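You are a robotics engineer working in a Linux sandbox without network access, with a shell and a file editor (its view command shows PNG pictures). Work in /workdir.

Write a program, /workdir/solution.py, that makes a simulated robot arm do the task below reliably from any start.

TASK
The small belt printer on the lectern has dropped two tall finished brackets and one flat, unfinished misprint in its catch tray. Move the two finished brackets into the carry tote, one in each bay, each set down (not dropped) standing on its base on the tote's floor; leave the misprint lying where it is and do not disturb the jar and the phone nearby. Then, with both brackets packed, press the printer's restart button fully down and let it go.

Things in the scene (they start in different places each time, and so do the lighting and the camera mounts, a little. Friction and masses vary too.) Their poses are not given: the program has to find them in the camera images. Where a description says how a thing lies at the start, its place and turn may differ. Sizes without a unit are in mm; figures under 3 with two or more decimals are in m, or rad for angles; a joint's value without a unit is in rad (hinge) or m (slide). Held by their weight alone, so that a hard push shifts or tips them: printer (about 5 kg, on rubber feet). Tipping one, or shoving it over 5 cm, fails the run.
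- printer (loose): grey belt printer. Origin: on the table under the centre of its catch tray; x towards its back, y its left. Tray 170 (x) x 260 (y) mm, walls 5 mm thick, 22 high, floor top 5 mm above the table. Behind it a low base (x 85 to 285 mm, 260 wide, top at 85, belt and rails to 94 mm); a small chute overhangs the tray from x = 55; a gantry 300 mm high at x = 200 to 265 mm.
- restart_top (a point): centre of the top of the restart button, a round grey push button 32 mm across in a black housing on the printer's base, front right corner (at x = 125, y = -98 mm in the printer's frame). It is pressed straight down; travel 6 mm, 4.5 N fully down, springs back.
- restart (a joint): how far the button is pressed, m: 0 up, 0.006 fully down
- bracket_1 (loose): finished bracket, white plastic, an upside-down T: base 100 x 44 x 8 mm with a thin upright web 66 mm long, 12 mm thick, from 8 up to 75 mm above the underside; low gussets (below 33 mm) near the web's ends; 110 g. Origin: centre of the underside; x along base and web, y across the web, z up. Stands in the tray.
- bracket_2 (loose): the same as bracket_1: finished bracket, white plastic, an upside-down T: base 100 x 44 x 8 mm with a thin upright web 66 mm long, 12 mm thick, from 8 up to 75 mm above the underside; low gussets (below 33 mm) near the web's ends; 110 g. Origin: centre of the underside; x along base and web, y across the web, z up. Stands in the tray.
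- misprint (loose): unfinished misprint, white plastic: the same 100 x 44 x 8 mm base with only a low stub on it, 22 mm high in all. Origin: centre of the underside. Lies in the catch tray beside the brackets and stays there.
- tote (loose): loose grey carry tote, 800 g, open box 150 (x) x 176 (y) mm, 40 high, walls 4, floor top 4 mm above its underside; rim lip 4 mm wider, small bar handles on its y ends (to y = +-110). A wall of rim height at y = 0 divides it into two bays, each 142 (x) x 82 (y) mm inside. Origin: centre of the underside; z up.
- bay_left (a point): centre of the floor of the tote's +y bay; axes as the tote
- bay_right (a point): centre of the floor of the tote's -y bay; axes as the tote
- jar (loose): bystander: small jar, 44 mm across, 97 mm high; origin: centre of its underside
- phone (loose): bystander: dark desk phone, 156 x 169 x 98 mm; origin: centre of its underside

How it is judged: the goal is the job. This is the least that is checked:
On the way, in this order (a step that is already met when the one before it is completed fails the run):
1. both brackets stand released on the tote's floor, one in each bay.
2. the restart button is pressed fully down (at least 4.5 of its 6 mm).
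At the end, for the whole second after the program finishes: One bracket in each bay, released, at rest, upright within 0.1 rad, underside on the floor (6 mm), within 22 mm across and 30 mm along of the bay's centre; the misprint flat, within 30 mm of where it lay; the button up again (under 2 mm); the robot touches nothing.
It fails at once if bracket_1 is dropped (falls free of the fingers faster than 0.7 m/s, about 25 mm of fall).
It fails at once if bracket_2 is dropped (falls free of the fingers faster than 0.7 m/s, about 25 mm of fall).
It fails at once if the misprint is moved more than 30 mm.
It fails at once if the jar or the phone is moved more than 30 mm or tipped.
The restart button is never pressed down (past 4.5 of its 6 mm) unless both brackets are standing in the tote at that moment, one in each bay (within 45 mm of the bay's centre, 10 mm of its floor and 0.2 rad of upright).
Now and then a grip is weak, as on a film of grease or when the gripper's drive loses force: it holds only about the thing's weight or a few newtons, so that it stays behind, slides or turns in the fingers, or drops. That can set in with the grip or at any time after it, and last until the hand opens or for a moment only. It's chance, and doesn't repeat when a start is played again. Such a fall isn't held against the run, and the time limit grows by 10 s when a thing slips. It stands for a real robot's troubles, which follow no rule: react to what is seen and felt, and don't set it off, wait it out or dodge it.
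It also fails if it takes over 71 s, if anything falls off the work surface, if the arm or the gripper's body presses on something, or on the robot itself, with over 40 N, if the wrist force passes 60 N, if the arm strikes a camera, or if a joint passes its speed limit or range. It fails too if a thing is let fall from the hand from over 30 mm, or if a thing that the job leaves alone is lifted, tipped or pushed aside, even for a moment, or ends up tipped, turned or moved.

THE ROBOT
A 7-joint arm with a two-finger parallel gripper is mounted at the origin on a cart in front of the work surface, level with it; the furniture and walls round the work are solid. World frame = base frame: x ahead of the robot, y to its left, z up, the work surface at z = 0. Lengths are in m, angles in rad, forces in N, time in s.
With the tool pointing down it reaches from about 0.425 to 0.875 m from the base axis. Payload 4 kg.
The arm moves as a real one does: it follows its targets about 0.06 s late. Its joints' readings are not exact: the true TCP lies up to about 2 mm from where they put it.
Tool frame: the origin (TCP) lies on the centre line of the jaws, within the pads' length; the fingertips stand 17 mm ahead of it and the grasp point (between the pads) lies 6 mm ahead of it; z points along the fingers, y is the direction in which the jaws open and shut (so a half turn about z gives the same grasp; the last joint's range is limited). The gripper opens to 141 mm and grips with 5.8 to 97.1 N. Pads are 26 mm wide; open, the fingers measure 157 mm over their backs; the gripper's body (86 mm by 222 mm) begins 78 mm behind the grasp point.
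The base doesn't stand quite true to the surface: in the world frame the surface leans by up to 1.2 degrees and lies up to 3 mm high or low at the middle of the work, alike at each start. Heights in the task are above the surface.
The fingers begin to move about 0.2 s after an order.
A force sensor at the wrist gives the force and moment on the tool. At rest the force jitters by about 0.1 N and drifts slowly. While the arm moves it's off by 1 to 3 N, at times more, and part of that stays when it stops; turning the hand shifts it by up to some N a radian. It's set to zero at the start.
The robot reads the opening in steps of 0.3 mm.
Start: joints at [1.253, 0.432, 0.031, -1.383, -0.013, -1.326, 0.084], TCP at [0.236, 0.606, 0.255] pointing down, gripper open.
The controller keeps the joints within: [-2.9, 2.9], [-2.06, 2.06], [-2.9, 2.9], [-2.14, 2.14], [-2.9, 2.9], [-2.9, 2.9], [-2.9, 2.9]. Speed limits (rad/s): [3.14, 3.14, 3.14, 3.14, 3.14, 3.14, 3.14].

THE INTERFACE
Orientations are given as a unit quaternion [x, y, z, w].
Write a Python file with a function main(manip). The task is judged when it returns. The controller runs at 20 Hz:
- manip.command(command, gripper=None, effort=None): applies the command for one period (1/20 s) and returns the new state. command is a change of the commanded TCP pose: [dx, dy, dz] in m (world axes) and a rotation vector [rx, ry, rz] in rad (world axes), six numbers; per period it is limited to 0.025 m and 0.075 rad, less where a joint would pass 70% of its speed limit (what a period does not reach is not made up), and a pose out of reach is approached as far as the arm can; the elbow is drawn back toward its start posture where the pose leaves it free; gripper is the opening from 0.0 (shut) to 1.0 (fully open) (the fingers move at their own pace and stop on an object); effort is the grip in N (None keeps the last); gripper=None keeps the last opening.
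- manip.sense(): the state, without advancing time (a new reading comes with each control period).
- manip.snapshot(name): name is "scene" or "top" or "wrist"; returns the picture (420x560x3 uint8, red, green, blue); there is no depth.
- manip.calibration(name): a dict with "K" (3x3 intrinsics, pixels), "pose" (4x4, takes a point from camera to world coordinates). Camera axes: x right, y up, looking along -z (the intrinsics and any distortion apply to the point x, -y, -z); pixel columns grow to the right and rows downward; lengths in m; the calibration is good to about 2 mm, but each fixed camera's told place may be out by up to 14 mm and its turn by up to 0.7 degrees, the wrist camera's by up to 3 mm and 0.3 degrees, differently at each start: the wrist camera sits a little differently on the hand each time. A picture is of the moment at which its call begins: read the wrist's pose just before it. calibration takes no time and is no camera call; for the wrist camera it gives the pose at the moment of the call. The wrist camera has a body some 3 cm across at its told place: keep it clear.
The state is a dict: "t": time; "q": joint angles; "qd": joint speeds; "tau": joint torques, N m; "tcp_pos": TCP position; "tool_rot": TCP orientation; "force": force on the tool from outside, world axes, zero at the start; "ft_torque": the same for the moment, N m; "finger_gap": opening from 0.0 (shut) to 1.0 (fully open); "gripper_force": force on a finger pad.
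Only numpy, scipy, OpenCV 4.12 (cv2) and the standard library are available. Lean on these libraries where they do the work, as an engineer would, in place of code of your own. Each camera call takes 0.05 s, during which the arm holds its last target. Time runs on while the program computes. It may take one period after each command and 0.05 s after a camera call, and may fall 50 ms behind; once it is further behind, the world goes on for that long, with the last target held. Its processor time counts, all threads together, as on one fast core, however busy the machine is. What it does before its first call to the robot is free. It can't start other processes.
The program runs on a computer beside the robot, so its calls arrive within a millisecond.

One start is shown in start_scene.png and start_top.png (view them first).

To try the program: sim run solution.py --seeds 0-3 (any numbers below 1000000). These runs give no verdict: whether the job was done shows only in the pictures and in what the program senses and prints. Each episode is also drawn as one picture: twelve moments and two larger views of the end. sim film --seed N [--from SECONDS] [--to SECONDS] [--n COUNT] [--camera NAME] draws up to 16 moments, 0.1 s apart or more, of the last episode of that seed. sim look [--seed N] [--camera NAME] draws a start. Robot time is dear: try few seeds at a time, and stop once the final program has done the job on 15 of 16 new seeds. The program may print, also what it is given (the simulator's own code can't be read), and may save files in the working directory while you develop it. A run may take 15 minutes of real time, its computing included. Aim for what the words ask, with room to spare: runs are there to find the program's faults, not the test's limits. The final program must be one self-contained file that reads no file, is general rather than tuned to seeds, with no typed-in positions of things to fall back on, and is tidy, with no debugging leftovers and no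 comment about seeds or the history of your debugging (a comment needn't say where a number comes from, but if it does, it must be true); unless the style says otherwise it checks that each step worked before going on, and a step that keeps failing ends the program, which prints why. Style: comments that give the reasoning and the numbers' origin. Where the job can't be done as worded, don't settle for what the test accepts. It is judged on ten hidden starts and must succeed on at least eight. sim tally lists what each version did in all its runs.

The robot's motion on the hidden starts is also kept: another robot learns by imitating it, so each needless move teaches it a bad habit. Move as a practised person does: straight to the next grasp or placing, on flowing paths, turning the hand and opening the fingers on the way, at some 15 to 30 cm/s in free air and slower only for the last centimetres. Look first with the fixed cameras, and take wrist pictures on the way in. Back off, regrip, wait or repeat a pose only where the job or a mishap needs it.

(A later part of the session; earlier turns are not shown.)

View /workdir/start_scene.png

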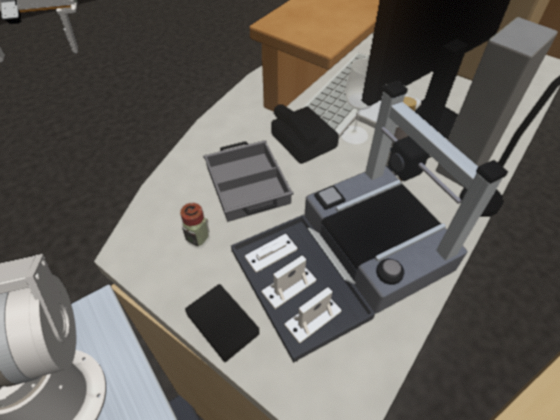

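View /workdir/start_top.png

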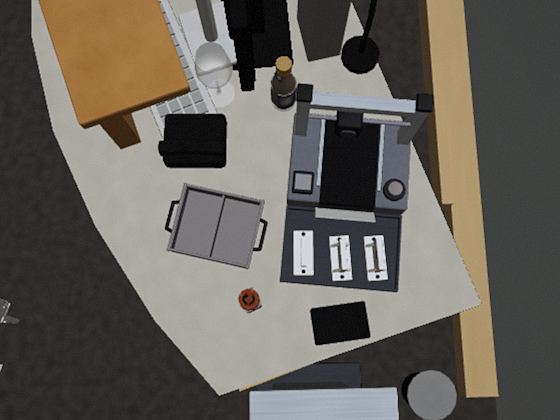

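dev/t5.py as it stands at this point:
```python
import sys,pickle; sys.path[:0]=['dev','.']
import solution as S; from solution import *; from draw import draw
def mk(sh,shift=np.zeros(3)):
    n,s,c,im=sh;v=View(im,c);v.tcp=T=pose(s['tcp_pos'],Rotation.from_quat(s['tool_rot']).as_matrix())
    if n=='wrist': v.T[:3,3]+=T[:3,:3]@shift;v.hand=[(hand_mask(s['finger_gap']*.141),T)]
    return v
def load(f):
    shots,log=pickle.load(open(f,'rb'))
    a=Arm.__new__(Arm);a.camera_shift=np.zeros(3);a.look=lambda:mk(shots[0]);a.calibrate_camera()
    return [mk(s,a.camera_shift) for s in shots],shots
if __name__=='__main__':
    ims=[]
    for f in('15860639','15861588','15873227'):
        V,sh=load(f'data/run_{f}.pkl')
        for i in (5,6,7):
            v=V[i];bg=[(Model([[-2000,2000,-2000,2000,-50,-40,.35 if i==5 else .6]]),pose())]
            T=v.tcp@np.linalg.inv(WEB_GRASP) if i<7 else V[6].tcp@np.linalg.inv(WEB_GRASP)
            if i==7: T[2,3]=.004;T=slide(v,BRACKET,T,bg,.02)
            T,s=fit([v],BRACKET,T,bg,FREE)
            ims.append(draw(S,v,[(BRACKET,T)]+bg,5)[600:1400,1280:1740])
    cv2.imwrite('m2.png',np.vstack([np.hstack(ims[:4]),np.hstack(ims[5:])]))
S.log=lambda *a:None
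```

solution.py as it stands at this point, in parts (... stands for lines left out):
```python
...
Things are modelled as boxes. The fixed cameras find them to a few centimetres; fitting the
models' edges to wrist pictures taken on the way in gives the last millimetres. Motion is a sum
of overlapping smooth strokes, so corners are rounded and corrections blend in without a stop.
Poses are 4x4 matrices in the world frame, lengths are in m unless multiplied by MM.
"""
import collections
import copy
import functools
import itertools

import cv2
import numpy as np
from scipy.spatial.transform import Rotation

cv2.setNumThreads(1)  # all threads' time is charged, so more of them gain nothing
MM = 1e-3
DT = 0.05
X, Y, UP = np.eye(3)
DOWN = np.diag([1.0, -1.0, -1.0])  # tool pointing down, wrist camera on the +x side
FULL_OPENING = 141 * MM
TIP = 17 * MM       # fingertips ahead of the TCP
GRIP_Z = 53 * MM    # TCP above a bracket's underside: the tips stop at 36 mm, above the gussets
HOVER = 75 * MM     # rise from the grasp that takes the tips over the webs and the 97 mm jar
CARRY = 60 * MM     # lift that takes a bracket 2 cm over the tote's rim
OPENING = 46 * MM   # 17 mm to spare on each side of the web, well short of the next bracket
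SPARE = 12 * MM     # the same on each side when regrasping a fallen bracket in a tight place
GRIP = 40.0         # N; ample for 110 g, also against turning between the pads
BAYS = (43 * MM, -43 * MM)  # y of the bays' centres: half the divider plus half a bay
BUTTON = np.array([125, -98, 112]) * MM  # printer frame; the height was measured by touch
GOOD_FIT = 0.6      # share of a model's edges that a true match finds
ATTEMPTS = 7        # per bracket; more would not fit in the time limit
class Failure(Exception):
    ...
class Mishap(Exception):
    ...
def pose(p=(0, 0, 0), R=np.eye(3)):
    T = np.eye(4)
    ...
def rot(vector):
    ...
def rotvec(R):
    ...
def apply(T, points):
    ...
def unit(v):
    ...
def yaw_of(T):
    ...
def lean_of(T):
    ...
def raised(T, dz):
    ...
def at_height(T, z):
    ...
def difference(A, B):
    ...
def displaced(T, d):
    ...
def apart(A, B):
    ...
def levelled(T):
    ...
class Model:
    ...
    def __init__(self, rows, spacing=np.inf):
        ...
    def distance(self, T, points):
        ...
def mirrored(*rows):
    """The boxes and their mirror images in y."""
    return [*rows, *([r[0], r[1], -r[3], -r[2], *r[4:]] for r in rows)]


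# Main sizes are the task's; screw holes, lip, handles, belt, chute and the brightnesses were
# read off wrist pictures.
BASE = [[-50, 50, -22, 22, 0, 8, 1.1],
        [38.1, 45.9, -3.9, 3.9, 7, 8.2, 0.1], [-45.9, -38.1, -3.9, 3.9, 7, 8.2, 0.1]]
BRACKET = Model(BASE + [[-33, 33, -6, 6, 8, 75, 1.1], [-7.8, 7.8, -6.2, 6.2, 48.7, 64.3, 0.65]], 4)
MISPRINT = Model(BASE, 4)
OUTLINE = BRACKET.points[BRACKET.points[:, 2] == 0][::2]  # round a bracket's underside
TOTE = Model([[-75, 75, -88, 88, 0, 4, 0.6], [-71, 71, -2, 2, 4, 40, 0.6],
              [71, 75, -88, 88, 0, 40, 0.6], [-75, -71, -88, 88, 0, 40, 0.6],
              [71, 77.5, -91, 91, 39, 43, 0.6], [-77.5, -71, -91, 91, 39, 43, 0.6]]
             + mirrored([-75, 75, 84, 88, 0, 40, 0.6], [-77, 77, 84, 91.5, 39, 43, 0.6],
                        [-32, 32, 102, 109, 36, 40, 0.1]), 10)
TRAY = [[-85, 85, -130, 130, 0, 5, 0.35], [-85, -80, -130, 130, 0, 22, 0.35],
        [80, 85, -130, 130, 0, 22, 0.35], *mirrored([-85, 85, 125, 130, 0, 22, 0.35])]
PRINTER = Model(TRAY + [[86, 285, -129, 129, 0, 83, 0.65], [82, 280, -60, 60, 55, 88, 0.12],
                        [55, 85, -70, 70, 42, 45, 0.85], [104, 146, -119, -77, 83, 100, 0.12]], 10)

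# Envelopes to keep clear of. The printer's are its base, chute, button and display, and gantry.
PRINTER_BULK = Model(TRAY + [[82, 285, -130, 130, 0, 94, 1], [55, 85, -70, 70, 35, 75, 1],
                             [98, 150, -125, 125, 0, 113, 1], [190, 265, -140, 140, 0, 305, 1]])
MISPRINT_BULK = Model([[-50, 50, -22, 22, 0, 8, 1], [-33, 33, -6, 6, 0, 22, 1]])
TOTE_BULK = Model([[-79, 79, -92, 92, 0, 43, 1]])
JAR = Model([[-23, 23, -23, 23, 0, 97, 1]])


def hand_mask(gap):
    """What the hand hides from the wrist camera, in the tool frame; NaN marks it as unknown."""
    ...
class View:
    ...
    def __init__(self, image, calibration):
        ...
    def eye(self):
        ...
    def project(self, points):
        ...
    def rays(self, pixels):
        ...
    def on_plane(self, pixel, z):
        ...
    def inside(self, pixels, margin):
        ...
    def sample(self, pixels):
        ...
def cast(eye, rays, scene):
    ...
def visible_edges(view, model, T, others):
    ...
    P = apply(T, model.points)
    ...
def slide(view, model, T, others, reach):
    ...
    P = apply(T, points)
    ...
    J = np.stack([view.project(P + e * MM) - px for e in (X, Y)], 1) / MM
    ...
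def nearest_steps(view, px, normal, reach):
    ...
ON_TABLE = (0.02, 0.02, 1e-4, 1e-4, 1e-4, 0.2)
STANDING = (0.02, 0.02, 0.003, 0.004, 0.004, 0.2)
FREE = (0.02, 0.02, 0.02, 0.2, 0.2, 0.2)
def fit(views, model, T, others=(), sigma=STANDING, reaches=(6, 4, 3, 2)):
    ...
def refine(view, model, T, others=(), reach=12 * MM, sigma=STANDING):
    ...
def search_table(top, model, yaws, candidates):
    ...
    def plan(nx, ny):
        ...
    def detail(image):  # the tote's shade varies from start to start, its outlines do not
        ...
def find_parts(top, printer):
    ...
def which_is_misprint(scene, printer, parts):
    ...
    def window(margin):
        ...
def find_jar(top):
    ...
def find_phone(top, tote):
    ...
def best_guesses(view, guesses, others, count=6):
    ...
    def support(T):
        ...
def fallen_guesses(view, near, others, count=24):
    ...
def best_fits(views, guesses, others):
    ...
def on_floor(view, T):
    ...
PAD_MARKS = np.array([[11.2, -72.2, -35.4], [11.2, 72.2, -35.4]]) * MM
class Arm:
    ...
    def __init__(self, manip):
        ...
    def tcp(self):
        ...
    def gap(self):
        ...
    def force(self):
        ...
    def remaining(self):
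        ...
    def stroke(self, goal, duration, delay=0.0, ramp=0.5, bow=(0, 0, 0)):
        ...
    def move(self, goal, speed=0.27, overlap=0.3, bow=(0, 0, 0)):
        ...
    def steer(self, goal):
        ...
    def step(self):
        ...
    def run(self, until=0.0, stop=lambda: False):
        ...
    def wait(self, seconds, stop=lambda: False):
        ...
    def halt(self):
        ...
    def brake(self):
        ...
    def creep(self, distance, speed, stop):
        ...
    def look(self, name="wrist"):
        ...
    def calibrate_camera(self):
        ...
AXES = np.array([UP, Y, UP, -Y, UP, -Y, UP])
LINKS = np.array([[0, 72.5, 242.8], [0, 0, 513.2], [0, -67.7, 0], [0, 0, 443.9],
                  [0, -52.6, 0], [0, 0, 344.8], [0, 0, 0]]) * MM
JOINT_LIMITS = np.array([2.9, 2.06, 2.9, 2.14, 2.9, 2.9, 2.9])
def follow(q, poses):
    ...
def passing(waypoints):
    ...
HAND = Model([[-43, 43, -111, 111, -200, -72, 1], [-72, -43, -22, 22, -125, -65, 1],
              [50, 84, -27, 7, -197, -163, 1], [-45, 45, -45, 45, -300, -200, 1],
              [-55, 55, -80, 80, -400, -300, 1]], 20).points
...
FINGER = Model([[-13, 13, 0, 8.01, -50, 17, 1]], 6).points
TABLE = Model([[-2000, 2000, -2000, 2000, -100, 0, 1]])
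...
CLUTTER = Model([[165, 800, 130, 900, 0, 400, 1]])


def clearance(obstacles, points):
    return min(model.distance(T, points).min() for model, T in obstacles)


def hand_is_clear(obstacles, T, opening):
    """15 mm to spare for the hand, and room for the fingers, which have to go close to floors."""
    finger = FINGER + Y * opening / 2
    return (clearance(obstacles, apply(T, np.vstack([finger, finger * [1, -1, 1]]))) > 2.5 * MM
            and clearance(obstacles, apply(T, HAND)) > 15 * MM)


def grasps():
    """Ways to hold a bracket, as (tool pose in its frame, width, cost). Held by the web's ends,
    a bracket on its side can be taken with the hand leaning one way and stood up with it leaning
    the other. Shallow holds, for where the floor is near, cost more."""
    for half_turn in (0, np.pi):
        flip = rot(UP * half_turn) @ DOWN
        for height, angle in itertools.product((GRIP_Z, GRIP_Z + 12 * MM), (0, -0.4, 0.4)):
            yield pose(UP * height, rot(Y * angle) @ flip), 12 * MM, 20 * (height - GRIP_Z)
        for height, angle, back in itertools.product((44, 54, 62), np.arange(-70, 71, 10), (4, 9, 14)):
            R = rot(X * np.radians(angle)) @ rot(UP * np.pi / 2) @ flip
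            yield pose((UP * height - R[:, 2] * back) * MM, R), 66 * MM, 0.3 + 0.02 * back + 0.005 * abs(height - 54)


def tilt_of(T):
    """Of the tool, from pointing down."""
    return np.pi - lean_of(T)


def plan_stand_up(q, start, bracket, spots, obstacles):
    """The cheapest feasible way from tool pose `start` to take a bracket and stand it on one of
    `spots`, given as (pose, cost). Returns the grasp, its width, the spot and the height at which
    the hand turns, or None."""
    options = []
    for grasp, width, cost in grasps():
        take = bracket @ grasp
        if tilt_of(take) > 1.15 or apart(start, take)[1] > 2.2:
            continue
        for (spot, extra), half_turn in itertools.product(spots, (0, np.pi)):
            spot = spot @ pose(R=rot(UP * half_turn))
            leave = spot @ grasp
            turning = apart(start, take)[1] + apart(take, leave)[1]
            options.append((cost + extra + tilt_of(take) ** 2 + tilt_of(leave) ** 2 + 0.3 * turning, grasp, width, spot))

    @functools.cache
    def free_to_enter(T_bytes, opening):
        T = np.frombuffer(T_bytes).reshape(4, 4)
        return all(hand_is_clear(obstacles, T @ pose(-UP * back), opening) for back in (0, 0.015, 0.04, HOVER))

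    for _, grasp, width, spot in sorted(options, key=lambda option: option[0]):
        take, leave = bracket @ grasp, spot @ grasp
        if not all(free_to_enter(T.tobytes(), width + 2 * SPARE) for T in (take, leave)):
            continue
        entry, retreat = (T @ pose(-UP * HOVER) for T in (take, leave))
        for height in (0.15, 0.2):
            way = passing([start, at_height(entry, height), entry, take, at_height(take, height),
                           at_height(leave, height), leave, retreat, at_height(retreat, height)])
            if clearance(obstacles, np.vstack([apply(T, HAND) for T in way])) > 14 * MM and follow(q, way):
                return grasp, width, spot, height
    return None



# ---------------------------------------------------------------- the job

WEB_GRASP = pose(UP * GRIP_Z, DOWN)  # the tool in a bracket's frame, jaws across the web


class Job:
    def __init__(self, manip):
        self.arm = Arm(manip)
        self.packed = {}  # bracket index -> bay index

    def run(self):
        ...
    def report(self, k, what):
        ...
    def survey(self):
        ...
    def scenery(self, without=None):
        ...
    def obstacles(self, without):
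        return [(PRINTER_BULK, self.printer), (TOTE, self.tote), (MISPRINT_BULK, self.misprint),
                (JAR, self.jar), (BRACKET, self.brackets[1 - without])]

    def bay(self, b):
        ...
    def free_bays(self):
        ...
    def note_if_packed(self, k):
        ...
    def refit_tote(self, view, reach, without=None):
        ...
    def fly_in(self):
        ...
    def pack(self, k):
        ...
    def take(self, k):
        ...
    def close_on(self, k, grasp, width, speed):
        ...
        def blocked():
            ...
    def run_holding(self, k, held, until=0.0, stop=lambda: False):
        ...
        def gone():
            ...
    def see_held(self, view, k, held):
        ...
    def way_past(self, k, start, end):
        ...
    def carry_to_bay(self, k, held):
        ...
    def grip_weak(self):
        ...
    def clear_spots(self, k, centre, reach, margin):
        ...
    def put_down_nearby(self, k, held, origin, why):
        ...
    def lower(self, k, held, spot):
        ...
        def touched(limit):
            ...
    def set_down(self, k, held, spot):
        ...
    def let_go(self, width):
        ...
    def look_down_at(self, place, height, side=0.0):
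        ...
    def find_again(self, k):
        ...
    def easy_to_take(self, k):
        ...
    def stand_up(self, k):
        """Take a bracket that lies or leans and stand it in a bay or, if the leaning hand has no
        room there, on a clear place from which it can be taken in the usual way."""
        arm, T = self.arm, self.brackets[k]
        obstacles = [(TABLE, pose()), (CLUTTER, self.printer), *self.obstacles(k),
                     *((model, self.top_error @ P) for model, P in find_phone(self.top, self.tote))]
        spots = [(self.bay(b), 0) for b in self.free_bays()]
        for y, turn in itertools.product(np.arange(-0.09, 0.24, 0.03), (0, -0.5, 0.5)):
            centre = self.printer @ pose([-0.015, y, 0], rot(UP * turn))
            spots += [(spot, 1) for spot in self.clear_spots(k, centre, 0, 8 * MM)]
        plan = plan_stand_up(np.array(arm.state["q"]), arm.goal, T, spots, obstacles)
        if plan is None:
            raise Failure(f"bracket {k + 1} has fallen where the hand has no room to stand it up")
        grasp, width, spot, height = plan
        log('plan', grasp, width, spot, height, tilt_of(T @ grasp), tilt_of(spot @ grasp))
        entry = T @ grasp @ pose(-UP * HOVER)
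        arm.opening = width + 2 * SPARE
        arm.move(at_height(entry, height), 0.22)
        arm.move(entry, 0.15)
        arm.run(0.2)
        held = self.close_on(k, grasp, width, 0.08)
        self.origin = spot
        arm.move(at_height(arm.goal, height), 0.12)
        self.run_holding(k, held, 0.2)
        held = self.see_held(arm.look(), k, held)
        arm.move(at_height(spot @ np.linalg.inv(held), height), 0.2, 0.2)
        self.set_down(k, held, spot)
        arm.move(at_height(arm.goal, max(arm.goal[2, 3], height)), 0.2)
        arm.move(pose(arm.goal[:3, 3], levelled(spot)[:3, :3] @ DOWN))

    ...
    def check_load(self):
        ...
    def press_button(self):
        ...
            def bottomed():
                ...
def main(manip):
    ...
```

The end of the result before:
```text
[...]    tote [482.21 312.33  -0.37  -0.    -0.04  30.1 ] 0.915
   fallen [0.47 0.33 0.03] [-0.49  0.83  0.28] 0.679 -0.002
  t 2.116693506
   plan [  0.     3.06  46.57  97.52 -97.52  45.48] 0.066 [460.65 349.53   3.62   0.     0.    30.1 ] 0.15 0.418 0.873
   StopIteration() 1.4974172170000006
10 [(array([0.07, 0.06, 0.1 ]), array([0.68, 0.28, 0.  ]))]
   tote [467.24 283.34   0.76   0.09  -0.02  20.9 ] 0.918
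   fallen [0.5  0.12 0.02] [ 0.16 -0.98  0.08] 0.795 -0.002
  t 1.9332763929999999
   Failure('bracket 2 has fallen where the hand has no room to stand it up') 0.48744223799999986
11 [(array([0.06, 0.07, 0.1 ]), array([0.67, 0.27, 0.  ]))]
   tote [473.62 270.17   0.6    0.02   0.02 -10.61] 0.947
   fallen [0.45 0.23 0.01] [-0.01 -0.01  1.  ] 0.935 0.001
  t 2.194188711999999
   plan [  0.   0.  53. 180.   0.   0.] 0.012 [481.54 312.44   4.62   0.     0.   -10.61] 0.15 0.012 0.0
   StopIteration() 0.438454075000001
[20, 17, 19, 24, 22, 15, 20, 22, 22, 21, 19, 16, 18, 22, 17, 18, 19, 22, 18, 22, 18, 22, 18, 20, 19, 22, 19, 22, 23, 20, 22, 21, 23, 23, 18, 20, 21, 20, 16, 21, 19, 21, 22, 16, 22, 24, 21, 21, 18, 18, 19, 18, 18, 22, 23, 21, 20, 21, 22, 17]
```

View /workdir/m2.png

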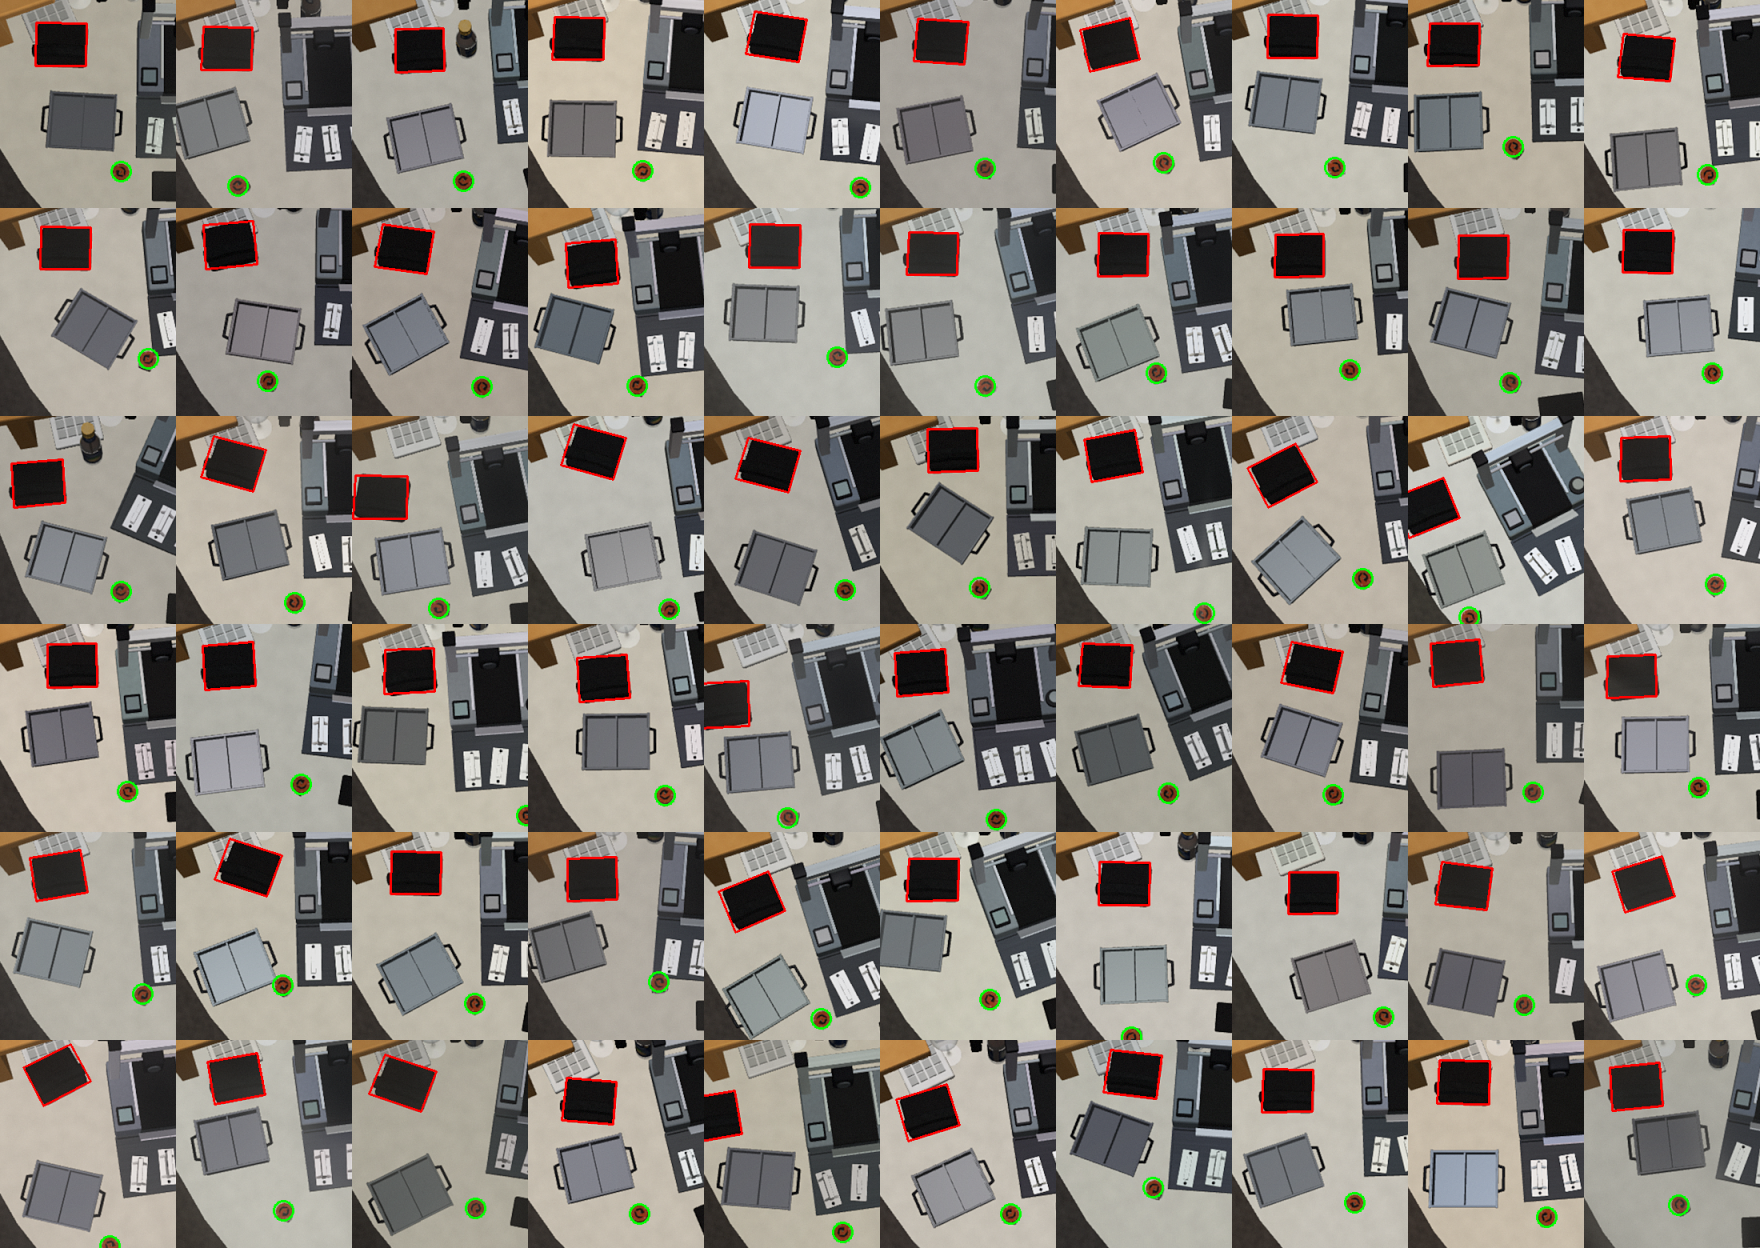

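```bash
cd /workdir; python3 - <<'E'
s=open('solution.py').read()
def R(a,b):
    global s
    assert s.count(a)==1,(a,s.count(a)); s=s.replace(a,b)
def between(a,b,new):
    global s
    i=s.index(a);j=s.index(b,i);s=s[:i]+new+s[j:]
between("PRINTER_BULK = ","MISPRINT_BULK","""PRINTER_BULK = Model(TRAY + [[85, 285, -130, 130, 0, 85, 1], [82, 285, -72, 72, 0, 94, 1],
                             [55, 85, -70, 70, 35, 65, 1], [100, 150, -123, -73, 0, 112, 1],
                             [100, 150, 75, 122, 0, 98, 1], [190, 265, -140, 140, 0, 305, 1]])
""")
R("are its base, chute, button and display, and gantry.","are base, belt, chute, button, display and gantry.")
between("def hand_is_clear","def grasps",'''def hand_is_clear(obstacles, T, opening):
    """8 mm to spare for the hand, and room for the fingers, which have to go close to floors."""
    finger = FINGER + Y * opening / 2
    return (clearance(obstacles, apply(T, np.vstack([finger, finger * [1, -1, 1]]))) > 2 * MM
            and clearance(obstacles, apply(T, HAND)) > 8 * MM)


def tipped(angle):
    """A bracket's pose after tipping it about the long edge of its base that `angle` lowers."""
    edge = -np.sign(angle) * 22 * MM * Y
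    return pose(edge) @ pose(R=rot(X * angle)) @ pose(-edge)


''')
between("def plan_stand_up","# ---------------------------------------------------------------- the job",'''def plan_stand_up(q, start, bracket, spots, obstacles):
    """The cheapest feasible way from tool pose `start` to take a bracket and stand it on one of
    `spots`, given as (pose, cost). To spare the hand some lean, the bracket may be set down on an
    edge, up to 0.4 rad short of upright (it balances at 0.69), and then tipped onto its base.
    Returns the grasp, its width, the spot, that angle and the height to turn at; or None."""
    def can_enter(T, width):
        return all(hand_is_clear(obstacles, T @ pose(-UP * back), width + 2 * SPARE)
                   for back in (0, 0.02, 0.045, HOVER))

    def turn(A, B):
        return np.arccos(np.clip((np.sum(A[:3, :3] * B[:3, :3]) - 1) / 2, -1, 1))

    options = []
    for grasp, width, cost in grasps():
        take = bracket @ grasp
        if tilt_of(take) > 1.15 or turn(start, take) > 2.3 or not can_enter(take, width):
            continue
        shorts = [0] + [-np.sign(grasp[1, 2]) * -0.4] * (width > 20 * MM)
        for (spot, extra), half_turn, short in itertools.product(spots, (0, np.pi), shorts):
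            spot = spot @ pose(R=rot(UP * half_turn))
            leave = spot @ tipped(short) @ grasp
            if tilt_of(leave) < 1.25:
                effort = tilt_of(take) ** 2 + tilt_of(leave) ** 2 + 0.3 * (turn(start, take) + turn(take, leave))
                options.append((cost + extra + 2 * abs(short) + effort, grasp, width, spot, short))
    for _, grasp, width, spot, short in sorted(options, key=lambda option: option[0])[:3000]:
        take, land = bracket @ grasp, spot @ tipped(short) @ grasp
        leave = pose((spot @ grasp)[:3, 3], land[:3, :3])
        if not (can_enter(leave, width) and hand_is_clear(obstacles, land, width)):
            continue
        entry, retreat = (T @ pose(-UP * HOVER) for T in (take, leave))
        for height in (0.15, 0.2):
            way = passing([start, at_height(entry, height), entry, take, at_height(take, height),
                           at_height(land, height), land, retreat, at_height(retreat, height)])
            if follow(q, way) and clearance(obstacles, np.vstack([apply(T, HAND) for T in way])) > 7 * MM:
                return grasp, width, spot, short, height
    return None


''')
R("shorts = [0] + [-np.sign(grasp[1, 2]) * -0.4] * (width > 20 * MM)","shorts = (0, 0.4 * -np.sign(grasp[1, 2])) if width > 20 * MM else (0,)")
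R("import functools\n","")
R("grasp, width, spot, height = plan\n        log('plan', grasp, width, spot, height, tilt_of(T @ grasp), tilt_of(spot @ grasp))","grasp, width, spot, short, height = plan\n        log('plan', grasp, width, spot, short, height, tilt_of(T @ grasp), tilt_of(spot @ tipped(short) @ grasp))")
open('solution.py','w').write(s)
E
cat > dev/t9.py <<'E'
from t5 import *
import time
np.set_printoptions(precision=2,suppress=True,linewidth=200)
rng=np.random.default_rng(int(sys.argv[1]));V,sh=load('data/drop_7.pkl');ok=n=0
for sd in range(int(sys.argv[1]),12,4):
    d=pickle.load(open(f'data/cap{sd}.pkl','rb'));J=Job.__new__(Job);J.packed={}
    class A:
        state=dict(sh[-1][1]);calibrate_camera=lambda s:0;look=lambda s,n:View(d[n],d[n+'_c'])
        def move(s,*a): raise StopIteration
    J.arm=A();S.log=lambda *a:0;J.survey();J.top_error=pose();B=list(J.brackets)
    for trial in range(8):
        k=trial%2;J.brackets=list(B);J.packed={}
        if k: J.packed={0:J.free_bays()[0]};J.brackets[0]=J.bay(J.packed[0])
        bay=J.bay(J.free_bays()[0]);obs=[(TABLE,pose()),*J.obstacles(k)]
        while 1:
            T=displaced(B[k],difference(B[k],bay)*rng.uniform(.1,1)+np.r_[rng.normal(0,.012,2),0,0,0,rng.normal(0,.15)]);sg=rng.choice([-1,1])
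            e=apply(T,[0,-sg*.022,0]);z=.005 if abs(apply(np.linalg.inv(J.printer),e)[1])<.125 else .004 if TOTE_BULK.distance(J.tote,e)<0 else 0
            T=at_height(T,z+.001);F=None
            for a in np.radians(np.arange(50,104,2)):
                G=T@tipped(sg*a);G=raised(G,z+.001-apply(G,BRACKET.points[BRACKET.points[:,2]<.0081])[:,2].min())
                if clearance(obs,apply(G,BRACKET.points))<0:break
                F=G
            if F is not None and JAR.distance(J.jar,apply(F,BRACKET.points)).min()>.005:break
        J.brackets[k]=F;J.arm.goal=pose([F[0,3]-.035,F[1,3]-.05,.17],DOWN);msg=[]
        S.log=lambda *a:msg.append(a);t=time.process_time();n+=1
        try: J.stand_up(k)
        except StopIteration: ok+=1;m=[m for m in msg if m[0]=='plan'][0];r='bay' if TOTE_BULK.distance(J.tote,m[3][:3,3])<0 else 'spot',m[2],np.array(m[4:])
        except Failure: r='NONE'
        print(sd,k,apply(np.linalg.inv(J.printer),F[:3,3])*1e3,'web',F[1,2].round(1),'lean',int(np.degrees(lean_of(F))),r,round(time.process_time()-t,1))
print(ok,n)
E
for i in 0 1 2 3; do OMP_NUM_THREADS=1 python3 dev/t9.py $i > dev/o$i.txt 2>&1 & done; wait; cat dev/o?.txt
```

```text
0 0 [-15.41 223.6   23.23] web 0.8 lean 56 ('bay', 0.066, array([0.  , 0.15, 0.45, 0.52])) 0.8
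0 1 [-8.19  9.6  27.87] web 0.9 lean 84 NONE 0.1
0 0 [-25.33 232.97  24.42] web -0.9 lean 62 ('bay', 0.066, array([0.  , 0.15, 0.38, 0.7 ])) 0.4
0 1 [-15.53  20.    29.18] web -0.9 lean 102 NONE 0.1
0 0 [-16.18 223.28  23.65] web -0.8 lean 58 ('bay', 0.066, array([0.  , 0.15, 0.31, 0.7 ])) 0.5
0 1 [  1.59 -47.89  28.26] web -1.0 lean 92 NONE 5.9
0 0 [ -3.55 299.61  22.79] web 0.7 lean 54 ('bay', 0.066, array([0.  , 0.15, 0.24, 0.7 ])) 0.6
0 1 [-7.55  3.92 27.94] web 1.0 lean 86 NONE 0.2
4 0 [-156.6   301.47   24.43] web 0.9 lean 62 ('bay', 0.066, array([0.  , 0.15, 0.56, 0.52])) 0.4
4 1 [-135.93  223.86   24.78] web 0.9 lean 64 ('bay', 0.066, array([0.  , 0.15, 0.59, 0.52])) 0.7
4 0 [-144.81  299.09   25.1 ] web 0.9 lean 66 ('bay', 0.066, array([0.  , 0.15, 0.1 , 1.05])) 0.3
4 1 [ -9.61 -40.57  27.79] web 1.0 lean 82 NONE 1.9
4 0 [-148.51  304.54   24.05] web 0.8 lean 59 ('bay', 0.066, array([0.  , 0.15, 0.52, 0.52])) 0.4
4 1 [-141.6   227.46   22.8 ] web 0.8 lean 54 ('bay', 0.066, array([-0.4 ,  0.15,  0.07,  0.47])) 0.6
4 0 [-81.69 147.53  18.34] web 0.8 lean 52 ('bay', 0.066, array([0.  , 0.15, 0.38, 0.52])) 0.5
4 1 [-124.3   238.68   21.86] web 0.8 lean 50 ('bay', 0.066, array([0.  , 0.15, 0.35, 0.52])) 0.9
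8 0 [-28.79 209.39  22.94] web -0.9 lean 86 ('bay', 0.066, array([0.4 , 0.15, 0.28, 0.82])) 0.3
8 1 [-14.73  51.12  27.98] web 1.0 lean 88 NONE 0.1
8 0 [-10.76 234.97  17.85] web -0.7 lean 50 ('bay', 0.066, array([0.  , 0.15, 0.35, 0.52])) 1.4
8 1 [-9.4  85.01 29.18] web -0.9 lean 102 NONE 0.1
8 0 [-30.64 402.5   21.85] web 0.7 lean 50 ('bay', 0.066, array([0.  , 0.15, 0.52, 0.35])) 1.0
8 1 [-4.56 29.01 29.18] web -1.0 lean 102 NONE 0.1
8 0 [  1.45 189.57  21.39] web 0.9 lean 68 ('bay', 0.066, array([-0.4 ,  0.15,  0.49,  0.3 ])) 0.6
8 1 [-7.72 85.19 29.18] web -1.0 lean 102 NONE 0.1
15 24
1 0 [-24.66 159.89  24.18] web 1.0 lean 102 ('bay', 0.066, array([-0.4 ,  0.15,  0.56,  0.82])) 0.2
1 1 [-15.36  53.06  27.88] web -1.0 lean 84 ('spot', 0.066, array([0.4 , 0.15, 0.24, 0.82])) 0.4
1 0 [-12.51 345.27  24.78] web -0.9 lean 64 ('bay', 0.066, array([0.  , 0.15, 0.24, 0.87])) 0.3
1 1 [-20.24 153.52  21.68] web -0.9 lean 70 ('bay', 0.066, array([0.  , 0.15, 0.35, 0.87])) 0.8
1 0 [-34.82 346.04  25.4 ] web -0.9 lean 68 ('bay', 0.066, array([0.  , 0.15, 0.31, 0.87])) 0.5
1 1 [-20.37  56.44  27.88] web -1.0 lean 84 ('bay', 0.066, array([0.  , 0.15, 0.59, 0.87])) 0.4
1 0 [-29.19 163.9   22.67] web -1.0 lean 80 ('bay', 0.066, array([0.4 , 0.15, 0.17, 0.82])) 0.4
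1 1 [-20.1  198.72  22.88] web -1.0 lean 84 NONE 0.2
5 0 [-17.75 277.94  21.86] web -0.8 lean 50 ('bay', 0.066, array([0.  , 0.15, 0.35, 0.52])) 0.9
5 1 [-17.29  43.75  29.18] web -1.0 lean 102 NONE 0.1
5 0 [ 12.19 353.42  23.66] web 0.8 lean 58 ('bay', 0.066, array([0.  , 0.2 , 0.14, 0.87])) 0.5
5 1 [ 1.32 23.61 29.18] web -1.0 lean 102 NONE 0.1
5 0 [  7.51 150.51  22.15] web -1.0 lean 74 ('bay', 0.066, array([0.  , 0.15, 0.24, 1.05])) 0.5
5 1 [ -8.21 155.6   20.43] web 0.9 lean 62 ('bay', 0.066, array([0.  , 0.15, 0.38, 0.7 ])) 0.5
5 0 [  0.3  154.8   22.35] web -1.0 lean 76 ('bay', 0.066, array([0.  , 0.15, 0.28, 1.05])) 0.5
5 1 [-26.14  84.49  28.  ] web 1.0 lean 90 NONE 0.1
9 0 [ 13.81 112.58  27.98] web 1.0 lean 88 NONE 0.1
9 1 [123.24 250.45  25.39] web 0.9 lean 68 NONE 0.2
9 0 [ 3.51 13.63 29.18] web -0.9 lean 102 NONE 0.1
9 1 [ -4.91 -13.33  28.71] web 0.9 lean 96 NONE 0.1
9 0 [ 56.21 163.05  19.65] web 0.8 lean 58 ('spot', 0.066, array([0.  , 0.15, 0.49, 0.52])) 0.4
9 1 [-10.24 -53.98  27.98] web -1.0 lean 88 NONE 20.9
9 0 [-23.35  26.1   29.18] web -1.0 lean 102 NONE 0.1
9 1 [-14.41 -59.86  27.98] web -1.0 lean 88 NONE 10.7
13 24
2 0 [-21.5  191.83  18.33] web 0.7 lean 52 ('bay', 0.066, array([0.  , 0.15, 0.21, 0.7 ])) 0.5
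2 1 [-18.87 189.47  22.88] web -1.0 lean 84 NONE 0.1
2 0 [-31.17 226.63  18.33] web -0.8 lean 52 ('bay', 0.066, array([0.  , 0.15, 0.38, 0.52])) 1.7
2 1 [-48.81 212.29  18.33] web 0.8 lean 52 ('bay', 0.066, array([0.  , 0.15, 0.38, 0.52])) 0.7
2 0 [ -9.98 181.12  20.42] web 0.9 lean 62 ('bay', 0.066, array([0.  , 0.15, 0.56, 0.52])) 0.4
2 1 [-12.43   1.76  28.  ] web -1.0 lean 90 NONE 7.6
2 0 [ -1.44 380.75  24.05] web 0.8 lean 59 ('bay', 0.066, array([-0.4 ,  0.15,  0.17,  0.47])) 0.7
2 1 [-22.41  -0.28  28.71] web -1.0 lean 96 NONE 0.1
6 0 [ 1.43 97.68 29.18] web -1.0 lean 102 NONE 0.1
6 1 [-11.06 136.99  19.24] web 0.8 lean 56 ('bay', 0.066, array([0.  , 0.15, 0.45, 0.52])) 0.6
6 0 [-36.8  136.19  18.33] web 0.8 lean 52 ('bay', 0.066, array([0.  , 0.15, 0.38, 0.52])) 0.6
6 1 [-11.45  17.16  29.18] web -0.9 lean 102 NONE 0.1
6 0 [-40.32 242.61  23.65] web -0.7 lean 58 ('bay', 0.066, array([0.  , 0.15, 0.49, 0.52])) 0.5
6 1 [-13.73  56.08  29.18] web -1.0 lean 102 NONE 0.1
6 0 [-41.98 315.13  24.77] web 0.8 lean 64 ('bay', 0.066, array([0.  , 0.15, 0.59, 0.52])) 0.4
6 1 [ -6.23 103.73  29.18] web -1.0 lean 102 NONE 0.1
10 0 [ -5.81 170.25  21.68] web 0.9 lean 70 ('bay', 0.066, array([0.  , 0.15, 0.17, 1.05])) 0.5
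10 1 [-53.7  189.72  19.24] web 0.8 lean 56 ('bay', 0.066, array([0.  , 0.15, 0.45, 0.52])) 0.5
10 0 [-137.31  368.31   22.34] web 0.7 lean 52 ('bay', 0.066, array([0.  , 0.15, 0.38, 0.52])) 1.0
10 1 [-25.57  88.43  28.  ] web 1.0 lean 90 ('bay', 0.066, array([0.  , 0.15, 0.7 , 0.87])) 0.5
10 0 [-47.77 195.61  19.66] web 0.8 lean 58 ('bay', 0.066, array([0.  , 0.15, 0.49, 0.52])) 0.4
10 1 [-72.44 165.15  21.1 ] web 0.9 lean 66 ('bay', 0.066, array([0.  , 0.15, 0.63, 0.52])) 0.6
10 0 [-75.06 188.65  18.34] web 0.8 lean 52 ('bay', 0.066, array([0.  , 0.15, 0.38, 0.52])) 0.6
10 1 [-70.33 200.64  22.88] web -1.0 lean 84 ('bay', 0.066, array([0.4 , 0.15, 0.59, 0.47])) 0.8
17 24
3 0 [ 48.49 283.21  24.77] web -0.9 lean 64 ('spot', 0.066, array([0.4 , 0.15, 0.42, 0.3 ])) 0.9
3 1 [-15.84  77.51  27.98] web -0.9 lean 88 ('spot', 0.066, array([0.  , 0.2 , 0.84, 0.7 ])) 1.4
3 0 [ 44.54 271.14  24.05] web 0.9 lean 59 NONE 0.2
3 1 [ 5.47 97.62 27.98] web 1.0 lean 88 NONE 0.1
3 0 [ 55.86 264.    24.77] web 0.9 lean 64 NONE 0.2
3 1 [-17.06   5.45  27.98] web -1.0 lean 88 NONE 4.8
3 0 [ 74.53 345.22  24.05] web 0.8 lean 59 NONE 0.2
3 1 [ 39.25 153.15  19.65] web 0.8 lean 58 NONE 0.2
7 0 [-37.62 190.05  18.34] web 0.8 lean 52 ('bay', 0.066, array([0.  , 0.15, 0.38, 0.52])) 1.0
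7 1 [-27.26  59.55  27.99] web -0.9 lean 88 ('bay', 0.066, array([0.  , 0.15, 0.66, 0.87])) 0.6
7 0 [-67.14 299.33  21.85] web 0.8 lean 50 ('bay', 0.066, array([0.  , 0.15, 0.35, 0.52])) 1.3
7 1 [-10.35 149.07  21.67] web -0.9 lean 70 ('bay', 0.066, array([0.4 , 0.15, 0.17, 0.65])) 0.9
7 0 [-37.27 169.49  22.79] web -1.0 lean 82 ('bay', 0.066, array([0.4 , 0.15, 0.21, 0.82])) 0.3
7 1 [-23.92  98.85  26.4 ] web 0.9 lean 68 ('bay', 0.066, array([0.  , 0.15, 0.49, 0.7 ])) 1.6
7 0 [-32.22 155.6   22.35] web -1.0 lean 76 ('bay', 0.066, array([0.  , 0.15, 0.28, 1.05])) 0.5
7 1 [-25.2  228.49  18.34] web -0.8 lean 52 ('bay', 0.066, array([0.  , 0.15, 0.38, 0.52])) 1.5
11 0 [-120.19  293.76   24.05] web -0.9 lean 59 ('bay', 0.066, array([0.  , 0.15, 0.52, 0.52])) 0.8
11 1 [-14.38 -38.2   29.18] web -0.9 lean 102 NONE 0.5
11 0 [-108.55  227.27   25.1 ] web -0.9 lean 66 ('bay', 0.066, array([0.  , 0.15, 0.28, 0.87])) 0.4
11 1 [-110.36  197.96   25.4 ] web 0.9 lean 68 ('bay', 0.066, array([0.  , 0.15, 0.66, 0.52])) 0.4
11 0 [-103.3   201.4    24.77] web 0.8 lean 64 ('bay', 0.066, array([-0.4 ,  0.15,  0.24,  0.47])) 0.4
11 1 [-29.21 -47.36  27.99] web -1.0 lean 88 NONE 12.2
11 0 [-91.86 226.21  25.1 ] web -0.9 lean 66 ('bay', 0.066, array([0.  , 0.15, 0.1 , 1.05])) 0.3
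11 1 [-25.43 -58.78  27.99] web -1.0 lean 88 NONE 5.9
15 24
```

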